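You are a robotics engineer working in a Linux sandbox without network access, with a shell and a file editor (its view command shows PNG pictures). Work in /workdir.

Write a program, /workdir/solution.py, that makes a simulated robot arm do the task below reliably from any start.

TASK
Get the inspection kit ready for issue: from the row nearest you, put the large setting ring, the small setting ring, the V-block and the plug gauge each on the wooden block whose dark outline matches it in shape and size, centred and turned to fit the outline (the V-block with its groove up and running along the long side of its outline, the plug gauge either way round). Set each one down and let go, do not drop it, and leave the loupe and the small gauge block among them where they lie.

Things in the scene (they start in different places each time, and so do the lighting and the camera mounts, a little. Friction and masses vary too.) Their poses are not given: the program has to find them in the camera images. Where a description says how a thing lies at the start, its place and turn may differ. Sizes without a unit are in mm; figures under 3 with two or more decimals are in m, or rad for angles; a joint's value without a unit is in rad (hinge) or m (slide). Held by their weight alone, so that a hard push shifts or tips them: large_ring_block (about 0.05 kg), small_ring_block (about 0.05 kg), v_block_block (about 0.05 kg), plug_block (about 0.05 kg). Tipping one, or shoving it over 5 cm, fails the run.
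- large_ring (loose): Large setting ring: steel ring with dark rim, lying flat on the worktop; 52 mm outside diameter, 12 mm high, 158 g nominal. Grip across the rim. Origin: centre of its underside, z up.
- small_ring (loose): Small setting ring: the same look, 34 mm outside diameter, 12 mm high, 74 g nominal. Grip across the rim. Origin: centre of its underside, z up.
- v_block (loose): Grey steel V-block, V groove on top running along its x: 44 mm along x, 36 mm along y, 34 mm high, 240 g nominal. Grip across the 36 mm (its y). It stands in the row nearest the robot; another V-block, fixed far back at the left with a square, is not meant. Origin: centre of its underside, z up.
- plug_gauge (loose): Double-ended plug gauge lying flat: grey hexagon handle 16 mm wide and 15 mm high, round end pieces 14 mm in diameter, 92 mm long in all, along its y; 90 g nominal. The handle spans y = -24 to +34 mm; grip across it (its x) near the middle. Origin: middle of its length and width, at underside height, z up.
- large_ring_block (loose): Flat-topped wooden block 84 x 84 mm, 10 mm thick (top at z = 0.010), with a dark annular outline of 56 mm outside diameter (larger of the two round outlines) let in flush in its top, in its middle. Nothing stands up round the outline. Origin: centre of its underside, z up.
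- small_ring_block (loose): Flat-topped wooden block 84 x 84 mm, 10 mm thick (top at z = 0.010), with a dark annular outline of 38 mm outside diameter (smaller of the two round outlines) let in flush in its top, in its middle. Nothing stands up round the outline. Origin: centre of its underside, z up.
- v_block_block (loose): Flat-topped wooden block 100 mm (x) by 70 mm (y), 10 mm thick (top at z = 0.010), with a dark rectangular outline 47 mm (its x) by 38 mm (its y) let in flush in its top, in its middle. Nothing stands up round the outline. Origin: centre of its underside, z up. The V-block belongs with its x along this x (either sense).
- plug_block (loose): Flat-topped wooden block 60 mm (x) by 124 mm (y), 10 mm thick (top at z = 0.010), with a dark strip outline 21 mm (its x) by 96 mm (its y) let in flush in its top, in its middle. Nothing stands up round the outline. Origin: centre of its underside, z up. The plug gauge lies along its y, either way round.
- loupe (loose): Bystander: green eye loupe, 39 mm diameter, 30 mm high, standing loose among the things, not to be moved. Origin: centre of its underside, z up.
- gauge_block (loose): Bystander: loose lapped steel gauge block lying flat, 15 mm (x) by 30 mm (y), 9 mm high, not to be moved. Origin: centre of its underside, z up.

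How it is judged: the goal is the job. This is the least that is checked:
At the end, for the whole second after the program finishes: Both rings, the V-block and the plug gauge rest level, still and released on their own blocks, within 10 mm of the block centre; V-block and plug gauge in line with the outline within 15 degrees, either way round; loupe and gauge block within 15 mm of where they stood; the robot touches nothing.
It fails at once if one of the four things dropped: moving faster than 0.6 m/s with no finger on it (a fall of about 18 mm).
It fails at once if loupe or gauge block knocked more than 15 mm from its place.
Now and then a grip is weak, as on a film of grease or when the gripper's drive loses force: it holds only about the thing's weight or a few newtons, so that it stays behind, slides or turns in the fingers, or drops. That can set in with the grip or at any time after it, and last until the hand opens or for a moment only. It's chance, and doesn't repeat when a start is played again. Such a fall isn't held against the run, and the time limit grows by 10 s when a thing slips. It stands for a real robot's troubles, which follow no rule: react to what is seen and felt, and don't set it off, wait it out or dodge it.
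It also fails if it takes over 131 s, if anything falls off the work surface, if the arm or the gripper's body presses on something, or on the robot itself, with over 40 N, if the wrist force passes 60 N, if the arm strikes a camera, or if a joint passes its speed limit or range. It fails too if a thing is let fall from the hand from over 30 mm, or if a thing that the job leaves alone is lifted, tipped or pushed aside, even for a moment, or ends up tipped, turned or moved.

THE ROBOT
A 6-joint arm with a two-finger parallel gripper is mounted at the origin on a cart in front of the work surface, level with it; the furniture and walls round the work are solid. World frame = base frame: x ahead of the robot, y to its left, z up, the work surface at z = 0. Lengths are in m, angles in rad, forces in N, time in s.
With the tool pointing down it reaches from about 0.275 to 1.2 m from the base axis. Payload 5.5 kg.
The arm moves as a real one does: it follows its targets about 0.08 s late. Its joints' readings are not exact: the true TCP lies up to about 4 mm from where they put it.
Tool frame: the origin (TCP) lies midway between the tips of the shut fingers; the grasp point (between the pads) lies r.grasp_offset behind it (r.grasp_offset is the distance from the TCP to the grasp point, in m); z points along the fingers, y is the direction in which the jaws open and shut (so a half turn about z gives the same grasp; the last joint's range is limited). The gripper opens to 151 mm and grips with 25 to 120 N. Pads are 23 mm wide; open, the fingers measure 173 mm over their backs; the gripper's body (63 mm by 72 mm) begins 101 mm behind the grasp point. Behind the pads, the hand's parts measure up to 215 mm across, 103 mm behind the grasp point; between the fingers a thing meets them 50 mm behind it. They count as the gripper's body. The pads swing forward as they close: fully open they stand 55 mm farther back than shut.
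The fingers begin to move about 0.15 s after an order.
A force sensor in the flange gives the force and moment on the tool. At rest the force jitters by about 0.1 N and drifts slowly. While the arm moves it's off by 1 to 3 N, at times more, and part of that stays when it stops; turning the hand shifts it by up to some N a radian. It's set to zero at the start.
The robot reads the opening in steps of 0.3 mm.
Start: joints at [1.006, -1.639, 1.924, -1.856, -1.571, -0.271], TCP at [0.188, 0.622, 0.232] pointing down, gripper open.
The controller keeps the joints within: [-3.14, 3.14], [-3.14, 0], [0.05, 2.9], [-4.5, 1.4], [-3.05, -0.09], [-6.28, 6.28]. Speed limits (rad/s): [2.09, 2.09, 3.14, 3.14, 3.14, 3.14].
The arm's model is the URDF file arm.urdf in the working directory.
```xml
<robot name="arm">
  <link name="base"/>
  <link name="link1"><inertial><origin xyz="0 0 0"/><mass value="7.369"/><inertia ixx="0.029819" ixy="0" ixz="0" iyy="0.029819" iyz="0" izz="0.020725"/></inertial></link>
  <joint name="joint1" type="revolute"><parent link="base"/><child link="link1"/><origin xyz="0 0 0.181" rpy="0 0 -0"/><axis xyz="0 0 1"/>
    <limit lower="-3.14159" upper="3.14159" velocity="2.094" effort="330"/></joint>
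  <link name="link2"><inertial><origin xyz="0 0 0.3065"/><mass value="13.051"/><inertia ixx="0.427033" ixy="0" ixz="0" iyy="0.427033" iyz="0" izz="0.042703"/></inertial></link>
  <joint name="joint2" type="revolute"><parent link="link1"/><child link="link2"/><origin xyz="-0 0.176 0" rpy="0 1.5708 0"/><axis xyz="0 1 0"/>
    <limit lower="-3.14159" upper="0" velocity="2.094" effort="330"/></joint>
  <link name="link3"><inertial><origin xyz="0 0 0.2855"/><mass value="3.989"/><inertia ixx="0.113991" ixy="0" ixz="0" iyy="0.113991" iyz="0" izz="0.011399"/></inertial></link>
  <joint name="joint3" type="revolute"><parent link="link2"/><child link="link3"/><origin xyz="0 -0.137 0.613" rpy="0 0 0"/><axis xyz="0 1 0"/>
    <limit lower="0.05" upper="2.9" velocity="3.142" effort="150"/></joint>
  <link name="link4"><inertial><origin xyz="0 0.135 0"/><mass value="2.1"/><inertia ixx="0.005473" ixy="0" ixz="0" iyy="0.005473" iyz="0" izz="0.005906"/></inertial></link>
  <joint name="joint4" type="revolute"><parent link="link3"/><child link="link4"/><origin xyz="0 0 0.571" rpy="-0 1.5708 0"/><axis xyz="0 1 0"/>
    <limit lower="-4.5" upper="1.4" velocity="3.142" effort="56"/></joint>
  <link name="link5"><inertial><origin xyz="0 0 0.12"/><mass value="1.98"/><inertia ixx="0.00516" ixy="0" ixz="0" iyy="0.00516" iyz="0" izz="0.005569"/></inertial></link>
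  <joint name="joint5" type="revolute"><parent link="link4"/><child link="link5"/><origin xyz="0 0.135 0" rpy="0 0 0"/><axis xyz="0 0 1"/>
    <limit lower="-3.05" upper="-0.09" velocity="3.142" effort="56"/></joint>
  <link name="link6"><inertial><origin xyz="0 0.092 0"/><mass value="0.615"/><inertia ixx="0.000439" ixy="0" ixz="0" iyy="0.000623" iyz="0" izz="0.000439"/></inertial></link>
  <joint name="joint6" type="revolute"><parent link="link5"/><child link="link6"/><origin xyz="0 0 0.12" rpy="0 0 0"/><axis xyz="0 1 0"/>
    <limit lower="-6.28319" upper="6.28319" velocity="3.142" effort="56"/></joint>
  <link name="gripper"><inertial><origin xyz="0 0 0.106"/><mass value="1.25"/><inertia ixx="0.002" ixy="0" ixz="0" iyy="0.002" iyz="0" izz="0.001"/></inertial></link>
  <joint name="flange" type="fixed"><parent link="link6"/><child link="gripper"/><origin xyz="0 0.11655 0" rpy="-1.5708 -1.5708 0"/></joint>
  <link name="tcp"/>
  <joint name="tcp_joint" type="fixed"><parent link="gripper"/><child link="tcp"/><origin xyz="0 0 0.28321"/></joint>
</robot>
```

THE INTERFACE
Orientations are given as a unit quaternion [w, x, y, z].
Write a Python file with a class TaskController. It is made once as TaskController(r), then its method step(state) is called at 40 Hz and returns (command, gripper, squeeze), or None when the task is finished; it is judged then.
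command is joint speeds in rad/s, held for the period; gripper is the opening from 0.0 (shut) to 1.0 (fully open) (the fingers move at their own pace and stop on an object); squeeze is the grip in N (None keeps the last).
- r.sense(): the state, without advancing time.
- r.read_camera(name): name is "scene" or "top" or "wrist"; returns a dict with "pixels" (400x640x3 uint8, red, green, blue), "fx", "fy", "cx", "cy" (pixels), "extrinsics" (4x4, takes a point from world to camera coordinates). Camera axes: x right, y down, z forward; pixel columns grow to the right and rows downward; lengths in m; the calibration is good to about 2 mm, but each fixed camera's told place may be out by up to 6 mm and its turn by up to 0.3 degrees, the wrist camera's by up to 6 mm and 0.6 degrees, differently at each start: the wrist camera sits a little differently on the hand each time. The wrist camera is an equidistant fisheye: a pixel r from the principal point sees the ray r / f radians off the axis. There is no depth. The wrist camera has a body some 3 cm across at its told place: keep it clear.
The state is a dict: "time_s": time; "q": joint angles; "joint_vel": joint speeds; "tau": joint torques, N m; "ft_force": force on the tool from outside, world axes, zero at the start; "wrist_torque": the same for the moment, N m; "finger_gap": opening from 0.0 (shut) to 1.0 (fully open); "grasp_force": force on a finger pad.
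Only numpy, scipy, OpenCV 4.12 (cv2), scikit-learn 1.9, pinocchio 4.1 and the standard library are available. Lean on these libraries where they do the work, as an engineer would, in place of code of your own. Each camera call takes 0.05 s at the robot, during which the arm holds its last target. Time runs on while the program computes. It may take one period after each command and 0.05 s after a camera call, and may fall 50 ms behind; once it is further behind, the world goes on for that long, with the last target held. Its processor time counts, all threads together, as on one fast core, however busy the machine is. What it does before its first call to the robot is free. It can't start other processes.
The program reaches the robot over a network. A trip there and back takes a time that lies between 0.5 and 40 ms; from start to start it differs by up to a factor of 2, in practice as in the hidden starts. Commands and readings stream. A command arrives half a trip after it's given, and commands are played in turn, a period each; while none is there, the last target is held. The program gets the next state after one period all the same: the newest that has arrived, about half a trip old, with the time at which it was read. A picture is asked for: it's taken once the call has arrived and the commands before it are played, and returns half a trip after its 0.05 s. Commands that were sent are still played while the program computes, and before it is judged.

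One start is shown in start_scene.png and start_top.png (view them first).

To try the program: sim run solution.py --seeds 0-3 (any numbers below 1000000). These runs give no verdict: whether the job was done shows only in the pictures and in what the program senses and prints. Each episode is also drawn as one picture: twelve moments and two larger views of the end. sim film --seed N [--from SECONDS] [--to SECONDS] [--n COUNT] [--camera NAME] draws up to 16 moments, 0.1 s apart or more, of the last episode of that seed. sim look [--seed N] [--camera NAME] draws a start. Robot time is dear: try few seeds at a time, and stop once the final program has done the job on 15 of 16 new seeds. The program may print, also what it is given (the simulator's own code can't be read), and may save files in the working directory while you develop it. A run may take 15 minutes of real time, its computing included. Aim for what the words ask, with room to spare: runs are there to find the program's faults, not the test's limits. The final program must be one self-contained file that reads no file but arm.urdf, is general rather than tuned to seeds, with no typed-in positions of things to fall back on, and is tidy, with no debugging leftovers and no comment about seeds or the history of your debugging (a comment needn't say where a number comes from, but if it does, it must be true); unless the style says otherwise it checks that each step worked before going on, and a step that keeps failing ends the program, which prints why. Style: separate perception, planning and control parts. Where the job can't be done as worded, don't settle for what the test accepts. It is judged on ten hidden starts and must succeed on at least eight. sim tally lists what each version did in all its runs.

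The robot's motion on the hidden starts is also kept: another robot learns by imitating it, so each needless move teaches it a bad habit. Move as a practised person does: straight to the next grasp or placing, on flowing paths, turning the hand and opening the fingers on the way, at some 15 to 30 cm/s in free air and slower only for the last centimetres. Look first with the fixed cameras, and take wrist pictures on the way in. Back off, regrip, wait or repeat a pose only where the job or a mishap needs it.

View /workdir/start_scene.png

View /workdir/start_top.png

```bash
cd /workdir; ls -la; sim --help; sim run --help; sim look --help; sim film --help; nproc; python3 -V
```

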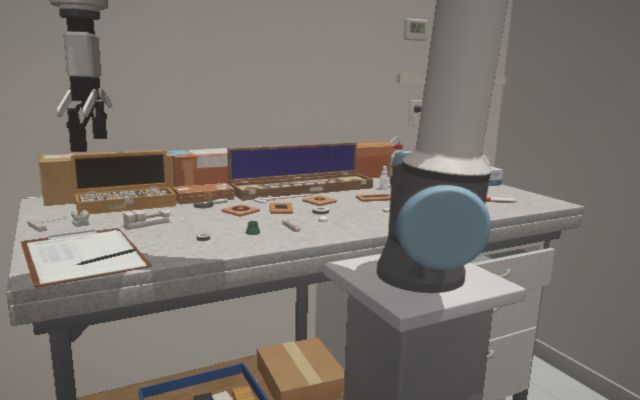

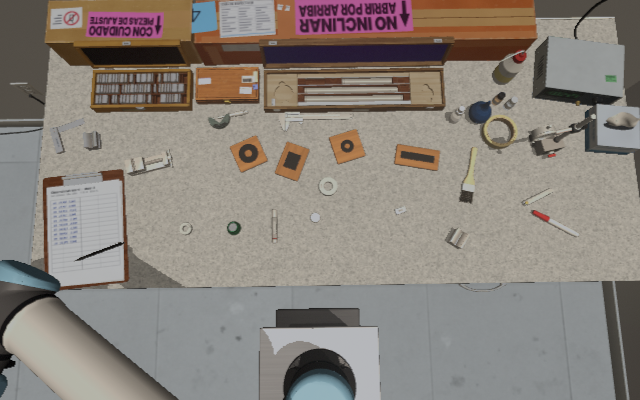

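```text
total 572
drwxr-xr-x  3 agent agent   4096 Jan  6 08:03 .
drwxr-xr-x 23 root  root    4096 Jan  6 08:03 ..
-rw-r--r--  1 agent agent   2863 Jan  1  1970 arm.urdf
drwxr-xr-x  2 agent agent   4096 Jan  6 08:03 pics
-rw-r--r--  1 agent agent 232906 Jan  1  1970 start_scene.png
-rw-r--r--  1 agent agent 332965 Jan  1  1970 start_top.png
usage: sim [-h] {run,look,film,tally} ...

positional arguments:
  {run,look,film,tally}

options:
  -h, --help            show this help message and exit
usage: sim run [-h] [--seeds SEEDS] [--film] program

positional arguments:
  program

options:
  -h, --help     show this help message and exit
  --seeds SEEDS
  --film
usage: sim look [-h] [--seed SEED] [--camera CAMERA]

options:
  -h, --help       show this help message and exit
  --seed SEED
  --camera CAMERA
usage: sim film [-h] [--seed SEED] [--from START] [--to STOP] [--n N]
                [--camera CAMERA]

options:
  -h, --help       show this help message and exit
  --seed SEED
  --from START
  --to STOP
  --n N
  --camera CAMERA
4
Python 3.13.15
```

```bash
cd /workdir; for s in 1 2 3 4 5 6 7 8; do sim look --seed $s --camera top; done; sim look --seed 1 --camera wrist; ls pics; sim tally
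```

```text
picture: /workdir/pics/look_1.png
picture: /workdir/pics/look_2.png
picture: /workdir/pics/look_3.png
picture: /workdir/pics/look_4.png
picture: /workdir/pics/look_5.png
picture: /workdir/pics/look_6.png
picture: /workdir/pics/look_7.png
picture: /workdir/pics/look_8.png
picture: /workdir/pics/look_9.png
look_1.png
look_2.png
look_3.png
look_4.png
look_5.png
look_6.png
look_7.png
look_8.png
look_9.png
no runs yet
```

```bash
cd /workdir; python3 -c "
import cv2,numpy as np
ims=[cv2.imread(f'pics/look_{i}.png') for i in range(1,10)]
print([i.shape for i in ims])
c=[cv2.resize(i[90:300,100:560],None,fx=2,fy=2,interpolation=cv2.INTER_CUBIC) for i in ims[:8]]
cv2.imwrite('m.png',np.vstack([np.hstack(c[i:i+2]) for i in range(0,8,2)]))
"
```

View /workdir/m.png

View /workdir/pics/look_9.png

```text
[(400, 640, 3), (400, 640, 3), (400, 640, 3), (400, 640, 3), (400, 640, 3), (400, 640, 3), (400, 640, 3), (400, 640, 3), (400, 640, 3)]
```

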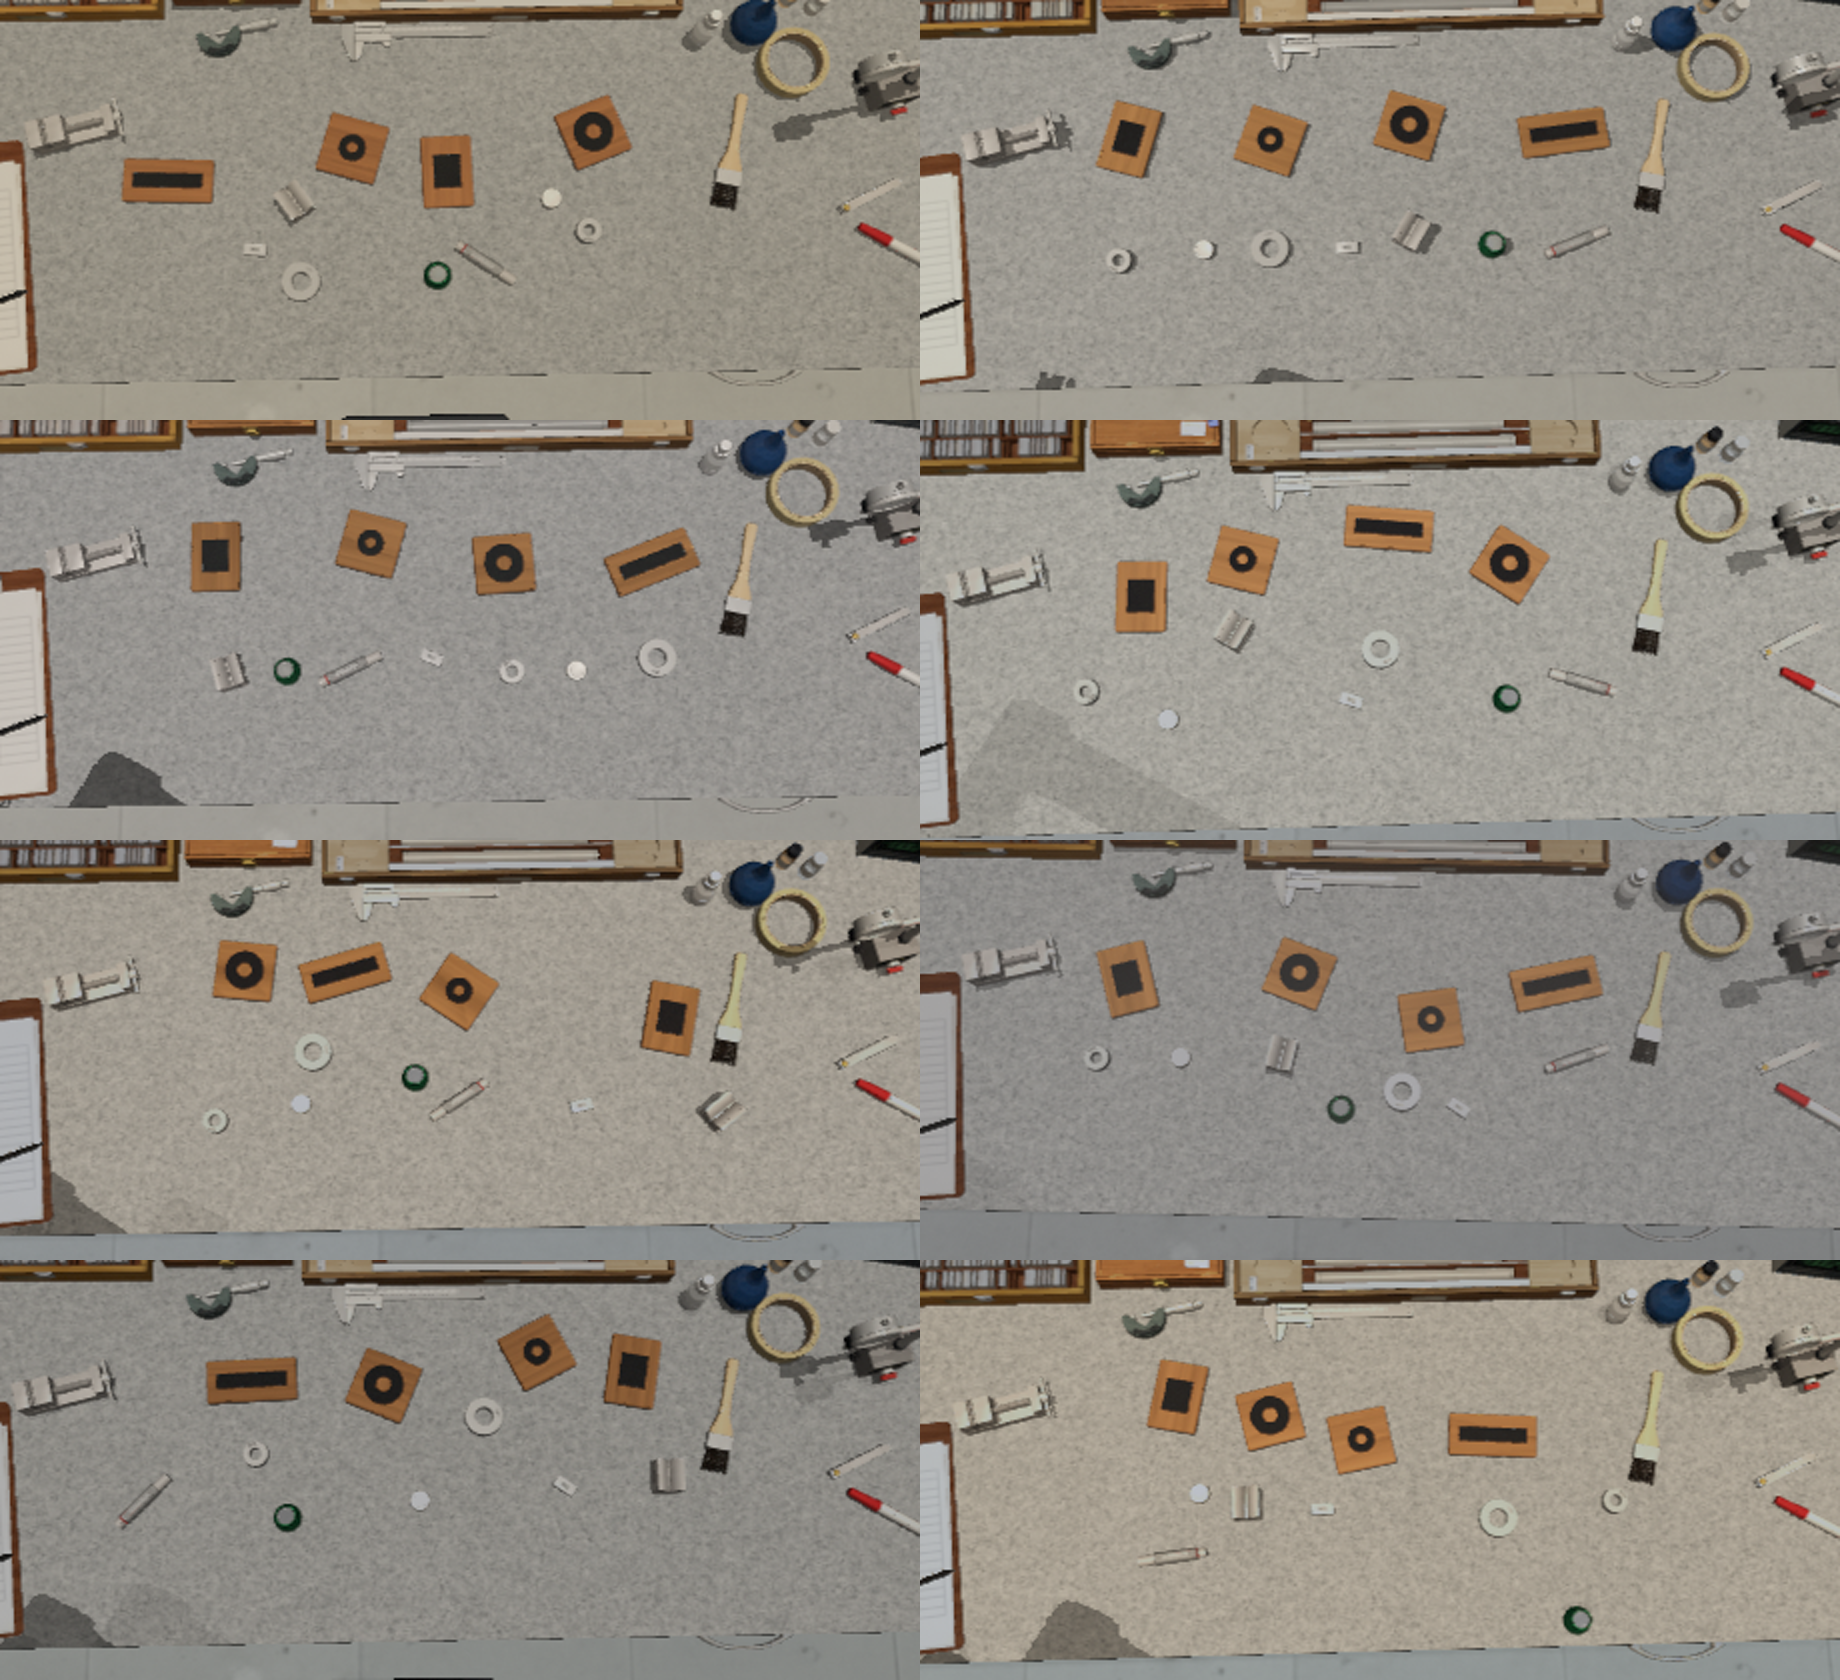

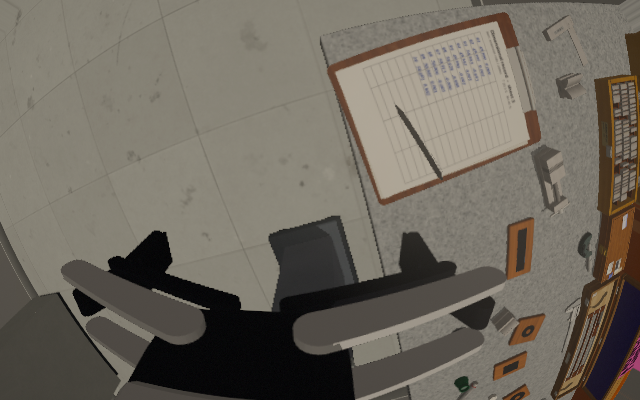

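```bash
cd /workdir; mkdir -p dev data; cat > dev/probe0.py <<'E'
import numpy as np, pickle, time, os
class TaskController:
    def __init__(s,r):
        s.r=r
        print([a for a in dir(r) if not a.startswith('_')], r.grasp_offset)
        st=r.sense(); print(st)
        d={n:r.read_camera(n) for n in('scene','top','wrist')}
        np.set_printoptions(precision=4,suppress=True)
        for n,c in d.items():
            print(n,{k:v for k,v in c.items() if k!='pixels'}); print(np.linalg.inv(c['extrinsics']))
        d['state']=st
        k=len(os.listdir('data'))
        pickle.dump(d,open(f'data/start_{k}.pkl','wb'))
    def step(s,st): return None
E
sim run dev/probe0.py --seeds 1; ls data
```

```text
seed 1: ran (1.46 s)
  peaks (forces smoothed over 0.04 s; joint_speed as a share of its limit): {'wrist_N': 0.03, 'joint_speed': 0.0}
  printed:
    ['IKError', 'grasp_offset', 'read_camera', 'sense'] 0.018
    {'time_s': 0.0, 'q': array([ 1.00600031, -1.63869896,  1.9242001 , -1.85630115, -1.57079772,
           -0.27099907]), 'joint_vel': array([-0.00054494,  0.00058373, -0.00100998, -0.00127877,  0.00381258,
            0.00199888]), 'tau': array([  0.05547484, -40.55385553, -47.13602601,  -4.57973898,
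             0.0662403 ,   0.05030759]), 'ft_force': array([0., 0., 0.]), 'wrist_torque': array([0.0128675 , 0.00857784, 0.00484862]), 'grasp_force': 0.0, 'finger_gap': 1.0003846153846154}
    scene {'fx': 515.7659774482152, 'fy': 515.7659774482152, 'cx': 322.7826557072153, 'cy': 201.59671734235502, 'extrinsics': array([[-0.464 , -0.8858, -0.0055,  0.2426],
           [-0.217 ,  0.1197, -0.9688,  0.1348],
           [ 0.8589, -0.4483, -0.2477,  1.1159],
           [ 0.    ,  0.    ,  0.    ,  1.    ]])}
    [[-0.464  -0.217   0.8589 -0.8166]
     [-0.8858  0.1197 -0.4483  0.6991]
     [-0.0055 -0.9688 -0.2477  0.4084]
     [ 0.      0.      0.      1.    ]]
    top {'fx': 488.9083325262477, 'fy': 488.9083325262477, 'cx': 315.2050169419491, 'cy': 199.40666898909504, 'extrinsics': array([[-0.0191, -0.9998,  0.0039,  0.0005],
           [-0.989 ,  0.0183, -0.1466,  0.4642],
           [ 0.1465, -0.0066, -0.9892,  1.2731],
           [ 0.    ,  0.    ,  0.    ,  1.    ]])}
    [[-0.0191 -0.989   0.1465  0.2727]
     [-0.9998  0.0183 -0.0066  0.0004]
     [ 0.0039 -0.1466 -0.9892  1.3274]
     [ 0.      0.      0.      1.    ]]
    wrist {'fx': 309.70691628693146, 'fy': 309.70691628693146, 'cx': 319.35750960269473, 'cy': 198.01754544154122, 'extrinsics': array([[ 0.9568, -0.2906,  0.0013, -0.0196],
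           [-0.2742, -0.9013,  0.3353,  0.5443],
           [-0.0962, -0.3212, -0.9421,  0.6772],
           [ 0.    ,  0.    ,  0.    ,  1.    ]])}
    [[ 0.9568 -0.2742 -0.0962  0.2332]
     [-0.2906 -0.9013 -0.3212  0.7024]
     [ 0.0013  0.3353 -0.9421  0.4555]
     [ 0.      0.      0.      1.    ]]
1 run
start_0.pkl
```

```bash
cd /workdir; cat > dev/kin.py <<'E'
import numpy as np, pinocchio as pin
M=pin.buildModelFromUrdf('arm.urdf'); D=M.createData(); F=M.getFrameId('tcp')
def fk(q):
    pin.framesForwardKinematics(M,D,np.asarray(q,float)); return D.oMf[F].homogeneous.copy()
def pose(p,yaw):
    T=np.eye(4); y=np.array([np.cos(yaw),np.sin(yaw),0]); z=np.array([0,0,-1.]); T[:3,:3]=np.c_[np.cross(y,z),y,z]; T[:3,3]=p; return T
def ik(T,q):
    q=q.copy()
    for i in range(20):
        C=fk(q); e=np.r_[T[:3,3]-C[:3,3],pin.log3(T[:3,:3]@C[:3,:3].T)]
        if abs(e).max()<1e-7: break
        q+=np.linalg.solve(pin.computeFrameJacobian(M,D,q,F,pin.LOCAL_WORLD_ALIGNED),e)
    return q
E
python3 - <<'E'
import sys; sys.path.insert(0,'dev')
from kin import *; import pickle
np.set_printoptions(precision=4,suppress=True)
d=pickle.load(open('data/start_0.pkl','rb'))
T=fk(d['state']['q']); print(T); print(np.linalg.inv(T)@np.linalg.inv(d['wrist']['extrinsics']))
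c=d['top']; W=np.linalg.inv(c['extrinsics'])
for n,(u,v) in dict(L=(300,281),S=(588,230),V=(294,201),P=(485,263),pb=(168,180),lb=(593,131),sb=(352,147),vb=(447,171),br=(725,195),cal=(400,40),edge=(400,378),clip=(35,300),vise=(120,130)).items():
    u=u/2+100-.25; v=v/2+90-.25
    r=W[:3,:3]@[(u-c['cx'])/c['fx'],(v-c['cy'])/c['fy'],1]; print(n,W[:3,3]+r*(0.012-W[2,3])/r[2])
E
```

```text
[[ 0.2896  0.9572  0.      0.1882]
 [ 0.9572 -0.2896 -0.      0.6222]
 [-0.      0.     -1.      0.232 ]
 [ 0.      0.      0.      1.    ]]
[[-0.0011 -0.9421 -0.3353  0.0898]
 [ 1.     -0.0014  0.0009  0.0198]
 [-0.0013 -0.3353  0.9421 -0.2235]
 [ 0.      0.      0.      1.    ]]
L [0.3868 0.1695 0.012 ]
S [ 0.4488 -0.2215  0.012 ]
V [0.4961 0.1777 0.012 ]
P [ 0.4064 -0.0804  0.012 ]
pb [0.5284 0.3498 0.012 ]
lb [ 0.5864 -0.2343  0.012 ]
sb [0.5699 0.0981 0.012 ]
vb [ 0.5339 -0.0317  0.012 ]
br [ 0.4936 -0.4109  0.012 ]
cal [0.7216 0.0299 0.012 ]
edge [0.2552 0.0367 0.012 ]
clip [0.3679 0.5247 0.012 ]
vise [0.5997 0.4172 0.012 ]
```

```bash
cd /workdir; cat > dev/probe1.py <<'E'
import numpy as np, pickle, time, os
exec(open('dev/kin.py').read()) if False else None
KIN
class TaskController:
    def __init__(s,r):
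        s.r=r; s.st=r.sense(); s.q=s.st['q'].copy(); T=fk(s.q); s.p=T[:3,3]; s.yaw=np.arctan2(T[1,1],T[0,1]); s.g=1.; s.log=[]; s.pics=[]
        s.gen=s.run()
    def step(s,st):
        s.st=st; s.log.append(dict(st,qc=s.q.copy(),g=s.g))
        try: v=next(s.gen)
        except StopIteration:
            pickle.dump((s.log,s.pics),open('data/probe1.pkl','wb')); return None
        return v,s.g,40.
    def to(s,p,yaw):
        q=ik(pose(p,yaw),s.q); v=(q-s.q)*40; s.q=q; s.p=np.array(p); s.yaw=yaw; return v
    def move(s,p,yaw,T,pic=()):
        p0,y0=s.p.copy(),s.yaw; n=int(T*40)
        for i in range(1,n+1):
            u=i/n; u=u*u*(3-2*u)
            yield s.to(p0+(np.array(p)-p0)*u,y0+(yaw-y0)*u)
            if i in pic: s.pic()
    def wait(s,T):
        for i in range(int(T*40)): yield np.zeros(6)
    def pic(s,n='wrist'):
        c=s.r.read_camera(n); s.pics.append(dict(c,name=n,i=len(s.log),st=s.r.sense(),qc=s.q.copy()))
    def touch(s):
        f0=s.st['ft_force'][2]
        while s.st['ft_force'][2]-f0<5 and s.p[2]>-0.07: yield s.to(s.p-[0,0,0.0003],s.yaw)
        print('touch',s.st['finger_gap'],fk(s.st['q'])[2,3],s.p[2],s.st['ft_force'])
    def run(s):
        s.pic('top'); s.pic()
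        s.g=0.5
        yield from s.move([.39,.17,.10],0,2.5,pic=(40,60,80)); yield from s.wait(.4); s.pic()
        yield from s.move([.39,.17,.04],0,.7); yield from s.wait(.3); s.pic()
        yield from s.move([.496,.178,.08],-1.0,1.2); yield from s.wait(.3); s.pic()
        yield from s.move([.534,-.03,.08],-1.57,1.5); yield from s.wait(.3); s.pic()
        s.g=.3
        yield from s.move([.406,-.08,.06],-.6,1.5); yield from s.wait(.3); s.pic()
        yield from s.move([.449,-.22,.06],0,1.2); yield from s.wait(.3); s.pic()
        s.g=0
        yield from s.move([.34,-.25,.012],0,1.2); yield from s.wait(.3); s.pic()
        for g,z in((0,.008),(.25,.008),(.5,0.002)):
            s.g=g; yield from s.wait(.6); yield from s.move([.34,-.25,z],0,.3); yield from s.wait(.2); s.pic()
            yield from s.touch(); yield from s.move(s.p+[0,0,.004],0,.3)
E
sed -i '2d' dev/probe1.py; sed -i -e '/^KIN/{r dev/kin.py' -e 'd}' dev/probe1.py; sim run dev/probe1.py --seeds 1
python3 - <<'E'
import sys; sys.path.insert(0,'dev')
from kin import *; import pickle,cv2
np.set_printoptions(precision=4,suppress=True,linewidth=160)
log,pics=pickle.load(open('data/probe1.pkl','rb'))
w=[p for p in pics if p['name']=='wrist']
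for p in w:
    W=np.linalg.inv(p['extrinsics'])
    X=np.linalg.inv(fk(p['st']['q']))@W; Y=np.linalg.inv(fk(p['qc']))@W
    print(p['i'],log[p['i']-1]['time_s'],p['st']['time_s'],log[p['i']]['time_s'],X[:3,3],pin.log3(X[:3,:3]),Y[:3,3],p['st']['finger_gap'])
im=[p['pixels'][...,::-1] for p in w[1:13]]
cv2.imwrite('m.png',np.vstack([np.hstack(im[i:i+3]) for i in range(0,12,3)]))
for l in log[30:70]: print(round(l['time_s'],3),fk(l['q'])[:3,3],fk(l['qc'])[:3,3],l['finger_gap'],l['ft_force'])
print([round(l['finger_gap'],3) for l in log[:40]])
E
```

View /workdir/m.png

```text
seed 1: ran (20.97 s)
  peaks (forces smoothed over 0.04 s; joint_speed as a share of its limit): {'wrist_N': 41.69, 'joint_speed': 0.4}
  printed:
    touch 0.0 0.00018420789738793353 -0.0006999999999999977 [-2.38292568  4.6681621  14.06315705]
    touch 0.24958885941644568 -0.002170939406607897 -0.0030999999999999973 [-2.96500571  8.04066978 21.20487814]
    touch 0.49917771883289136 -0.00939030932087398 -0.010299999999999998 [-1.50541143  6.55013483 18.84973845]
seed 1 drawn, picture: /workdir/pics/film_2_1.png
1 run
1 0.0 0.1083 0.1333 [ 0.0898  0.0198 -0.2235] [-0.2692 -0.2675  1.5554] [ 0.0898  0.0198 -0.2235] 1.0003846153846154
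41 1.1083 1.1583 1.1833 [ 0.1     0.0133 -0.227 ] [-0.2682 -0.2684  1.5627] [ 0.1065  0.0092 -0.2291] 0.49917771883289136
61 1.6583 1.7083 1.7333 [ 0.1009  0.014  -0.2271] [-0.2683 -0.2684  1.563 ] [ 0.108   0.0105 -0.2292] 0.49917771883289136
81 2.2083 2.2667 2.2917 [ 0.099   0.0159 -0.2264] [-0.2687 -0.2681  1.5613] [ 0.1031  0.0142 -0.2275] 0.49917771883289136
117 3.1667 3.2167 3.2417 [ 0.0898  0.0198 -0.2235] [-0.2692 -0.2675  1.5554] [ 0.0898  0.0198 -0.2235] 0.49917771883289136
157 4.2167 4.2667 4.2917 [ 0.0898  0.0198 -0.2235] [-0.2692 -0.2675  1.5554] [ 0.0898  0.0198 -0.2235] 0.49917771883289136
217 5.7667 5.825 5.85 [ 0.0898  0.0198 -0.2235] [-0.2692 -0.2674  1.5554] [ 0.0898  0.0198 -0.2235] 0.49917771883289136
289 7.625 7.675 7.7 [ 0.0898  0.0198 -0.2235] [-0.2692 -0.2675  1.5554] [ 0.0898  0.0198 -0.2235] 0.49917771883289136
361 9.475 9.525 9.55 [ 0.0898  0.0198 -0.2235] [-0.2692 -0.2675  1.5554] [ 0.0898  0.0198 -0.2235] 0.3003183023872679
421 11.025 11.075 11.1 [ 0.0898  0.0198 -0.2235] [-0.2692 -0.2675  1.5554] [ 0.0898  0.0198 -0.2235] 0.3003183023872679
481 12.575 12.6333 12.6583 [ 0.0898  0.0198 -0.2235] [-0.2692 -0.2675  1.5554] [ 0.0898  0.0198 -0.2235] 0.0
525 13.7333 13.7833 13.8083 [ 0.0898  0.0198 -0.2235] [-0.2692 -0.2675  1.5554] [ 0.0898  0.0198 -0.2235] 0.0
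610 15.9083 15.9583 15.9833 [ 0.0898  0.0198 -0.2235] [-0.2693 -0.2675  1.5554] [ 0.0898  0.0198 -0.2235] 0.24958885941644568
703 18.2833 18.3417 18.3667 [ 0.0898  0.0198 -0.2235] [-0.2692 -0.2675  1.5554] [ 0.0898  0.0198 -0.2235] 0.49917771883289136
0.858 [0.2248 0.5406 0.2083] [0.2318 0.5245 0.2035] 0.49917771883289136 [-1.1415  1.1786 -0.7674]
0.883 [0.2272 0.5352 0.2067] [0.2344 0.5187 0.2018] 0.49917771883289136 [-0.5864  1.1991  0.0207]
0.908 [0.2296 0.5297 0.2051] [0.237  0.5129 0.2001] 0.49917771883289136 [-0.1568  2.2862 -0.7221]
0.933 [0.2322 0.524  0.2034] [0.2397 0.5069 0.1984] 0.49917771883289136 [-1.2033  1.2716 -0.4709]
0.958 [0.2347 0.5183 0.2018] [0.2424 0.5009 0.1966] 0.49917771883289136 [ 1.1113  0.8618 -0.8348]
0.983 [0.2374 0.5124 0.2   ] [0.2451 0.4948 0.1948] 0.49917771883289136 [0.5101 0.6308 0.2433]
1.008 [0.24   0.5065 0.1983] [0.2479 0.4886 0.193 ] 0.49917771883289136 [-0.7457  0.1104  0.8294]
1.033 [0.2427 0.5004 0.1965] [0.2507 0.4823 0.1912] 0.49917771883289136 [-0.7402 -0.0571  1.7276]
1.058 [0.2455 0.4943 0.1948] [0.2535 0.4759 0.1893] 0.49917771883289136 [-1.2818  0.1231  0.8767]
1.083 [0.2482 0.4881 0.1929] [0.2564 0.4695 0.1874] 0.49917771883289136 [-1.0252  1.252   0.9203]
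1.108 [0.251  0.4818 0.1911] [0.2593 0.463  0.1855] 0.49917771883289136 [-1.0756  1.5656 -0.5331]
1.183 [0.2574 0.4666 0.1864] [0.2622 0.4565 0.1836] 0.49917771883289136 [-0.8463 -0.3755 -1.5661]
1.208 [0.2589 0.4635 0.1856] [0.2651 0.4499 0.1817] 0.49917771883289136 [-1.2633  3.8718 -0.3759]
1.233 [0.2609 0.4595 0.1845] [0.2681 0.4432 0.1798] 0.49917771883289136 [-1.5875  4.2501  1.0929]
1.258 [0.2633 0.4545 0.1832] [0.2711 0.4366 0.1778] 0.49917771883289136 [-0.4409  3.9731  0.7079]
1.283 [0.2659 0.4488 0.1816] [0.274  0.4299 0.1759] 0.49917771883289136 [0.1914 2.8404 1.2402]
1.308 [0.2687 0.4425 0.1798] [0.277  0.4232 0.1739] 0.49917771883289136 [-0.6041  2.2844  2.1477]
1.333 [0.2716 0.4361 0.1778] [0.2801 0.4164 0.1719] 0.49917771883289136 [1.117  1.1246 1.1657]
1.358 [0.2745 0.4295 0.1759] [0.2831 0.4096 0.17  ] 0.49917771883289136 [0.7518 1.209  0.7384]
1.383 [0.2774 0.4228 0.1739] [0.2861 0.4029 0.168 ] 0.49917771883289136 [1.581  1.891  0.8854]
1.408 [0.2804 0.416  0.1719] [0.2891 0.3961 0.166 ] 0.49917771883289136 [ 1.2498  1.2621 -0.3628]
1.433 [0.2834 0.4093 0.1699] [0.2921 0.3893 0.164 ] 0.49917771883289136 [ 2.9705  2.5305 -1.7562]
1.458 [0.2864 0.4025 0.1679] [0.2952 0.3825 0.162 ] 0.49917771883289136 [ 1.0618  2.5561 -1.032 ]
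1.483 [0.2895 0.3957 0.166 ] [0.2982 0.3758 0.1601] 0.49917771883289136 [1.1054 1.286  0.9326]
1.508 [0.2925 0.3889 0.164 ] [0.3012 0.369  0.1581] 0.49917771883289136 [0.1046 1.1632 0.4483]
1.533 [0.2955 0.3822 0.162 ] [0.3042 0.3623 0.1561] 0.49917771883289136 [-0.3054  1.8193  0.4936]
1.558 [0.2985 0.3754 0.16  ] [0.3072 0.3556 0.1542] 0.49917771883289136 [-0.2661  1.1021  0.3405]
1.583 [0.3015 0.3687 0.1581] [0.3102 0.3489 0.1522] 0.49917771883289136 [-0.1712  2.1163 -1.2213]
1.608 [0.3045 0.3619 0.1561] [0.3131 0.3423 0.1503] 0.49917771883289136 [-0.7375  3.4122 -1.5401]
1.633 [0.3075 0.3552 0.1541] [0.3161 0.3357 0.1484] 0.49917771883289136 [-0.5151  2.1393 -0.9368]
1.658 [0.3105 0.3486 0.1522] [0.319  0.3292 0.1465] 0.49917771883289136 [-0.0051  2.4258 -1.1915]
1.733 [0.3172 0.333  0.1475] [0.3219 0.3227 0.1446] 0.49917771883289136 [ 0.5407  0.4763 -1.5336]
1.758 [0.3186 0.3297 0.1465] [0.3247 0.3163 0.1427] 0.49917771883289136 [-2.2904  3.4437  0.5964]
1.783 [0.3205 0.3257 0.1454] [0.3276 0.3099 0.1408] 0.49917771883289136 [-1.7345  4.3056  1.5654]
1.808 [0.3229 0.3208 0.1441] [0.3304 0.3036 0.139 ] 0.49917771883289136 [-0.9142  4.0971  1.8515]
1.833 [0.3255 0.3152 0.1425] [0.3332 0.2974 0.1372] 0.49917771883289136 [0.0481 2.3666 2.3422]
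1.858 [0.3281 0.3093 0.1408] [0.3359 0.2913 0.1354] 0.49917771883289136 [0.0041 2.2683 3.216 ]
1.883 [0.3308 0.3033 0.139 ] [0.3386 0.2852 0.1336] 0.49917771883289136 [-0.3634  2.201   1.839 ]
1.908 [0.3335 0.2972 0.1372] [0.3412 0.2793 0.1319] 0.49917771883289136 [1.3056 1.5941 1.3724]
1.933 [0.3362 0.2911 0.1354] [0.3439 0.2734 0.1302] 0.49917771883289136 [ 2.1311  1.5573 -0.6743]
[1.0, 1.0, 1.0, 1.0, 1.0, 1.0, 1.0, 0.986, 0.97, 0.954, 0.933, 0.913, 0.891, 0.866, 0.842, 0.816, 0.787, 0.759, 0.728, 0.696, 0.664, 0.629, 0.595, 0.562, 0.534, 0.509, 0.501, 0.501, 0.499, 0.499, 0.499, 0.499, 0.499, 0.499, 0.499, 0.499, 0.499, 0.499, 0.499, 0.499]
```

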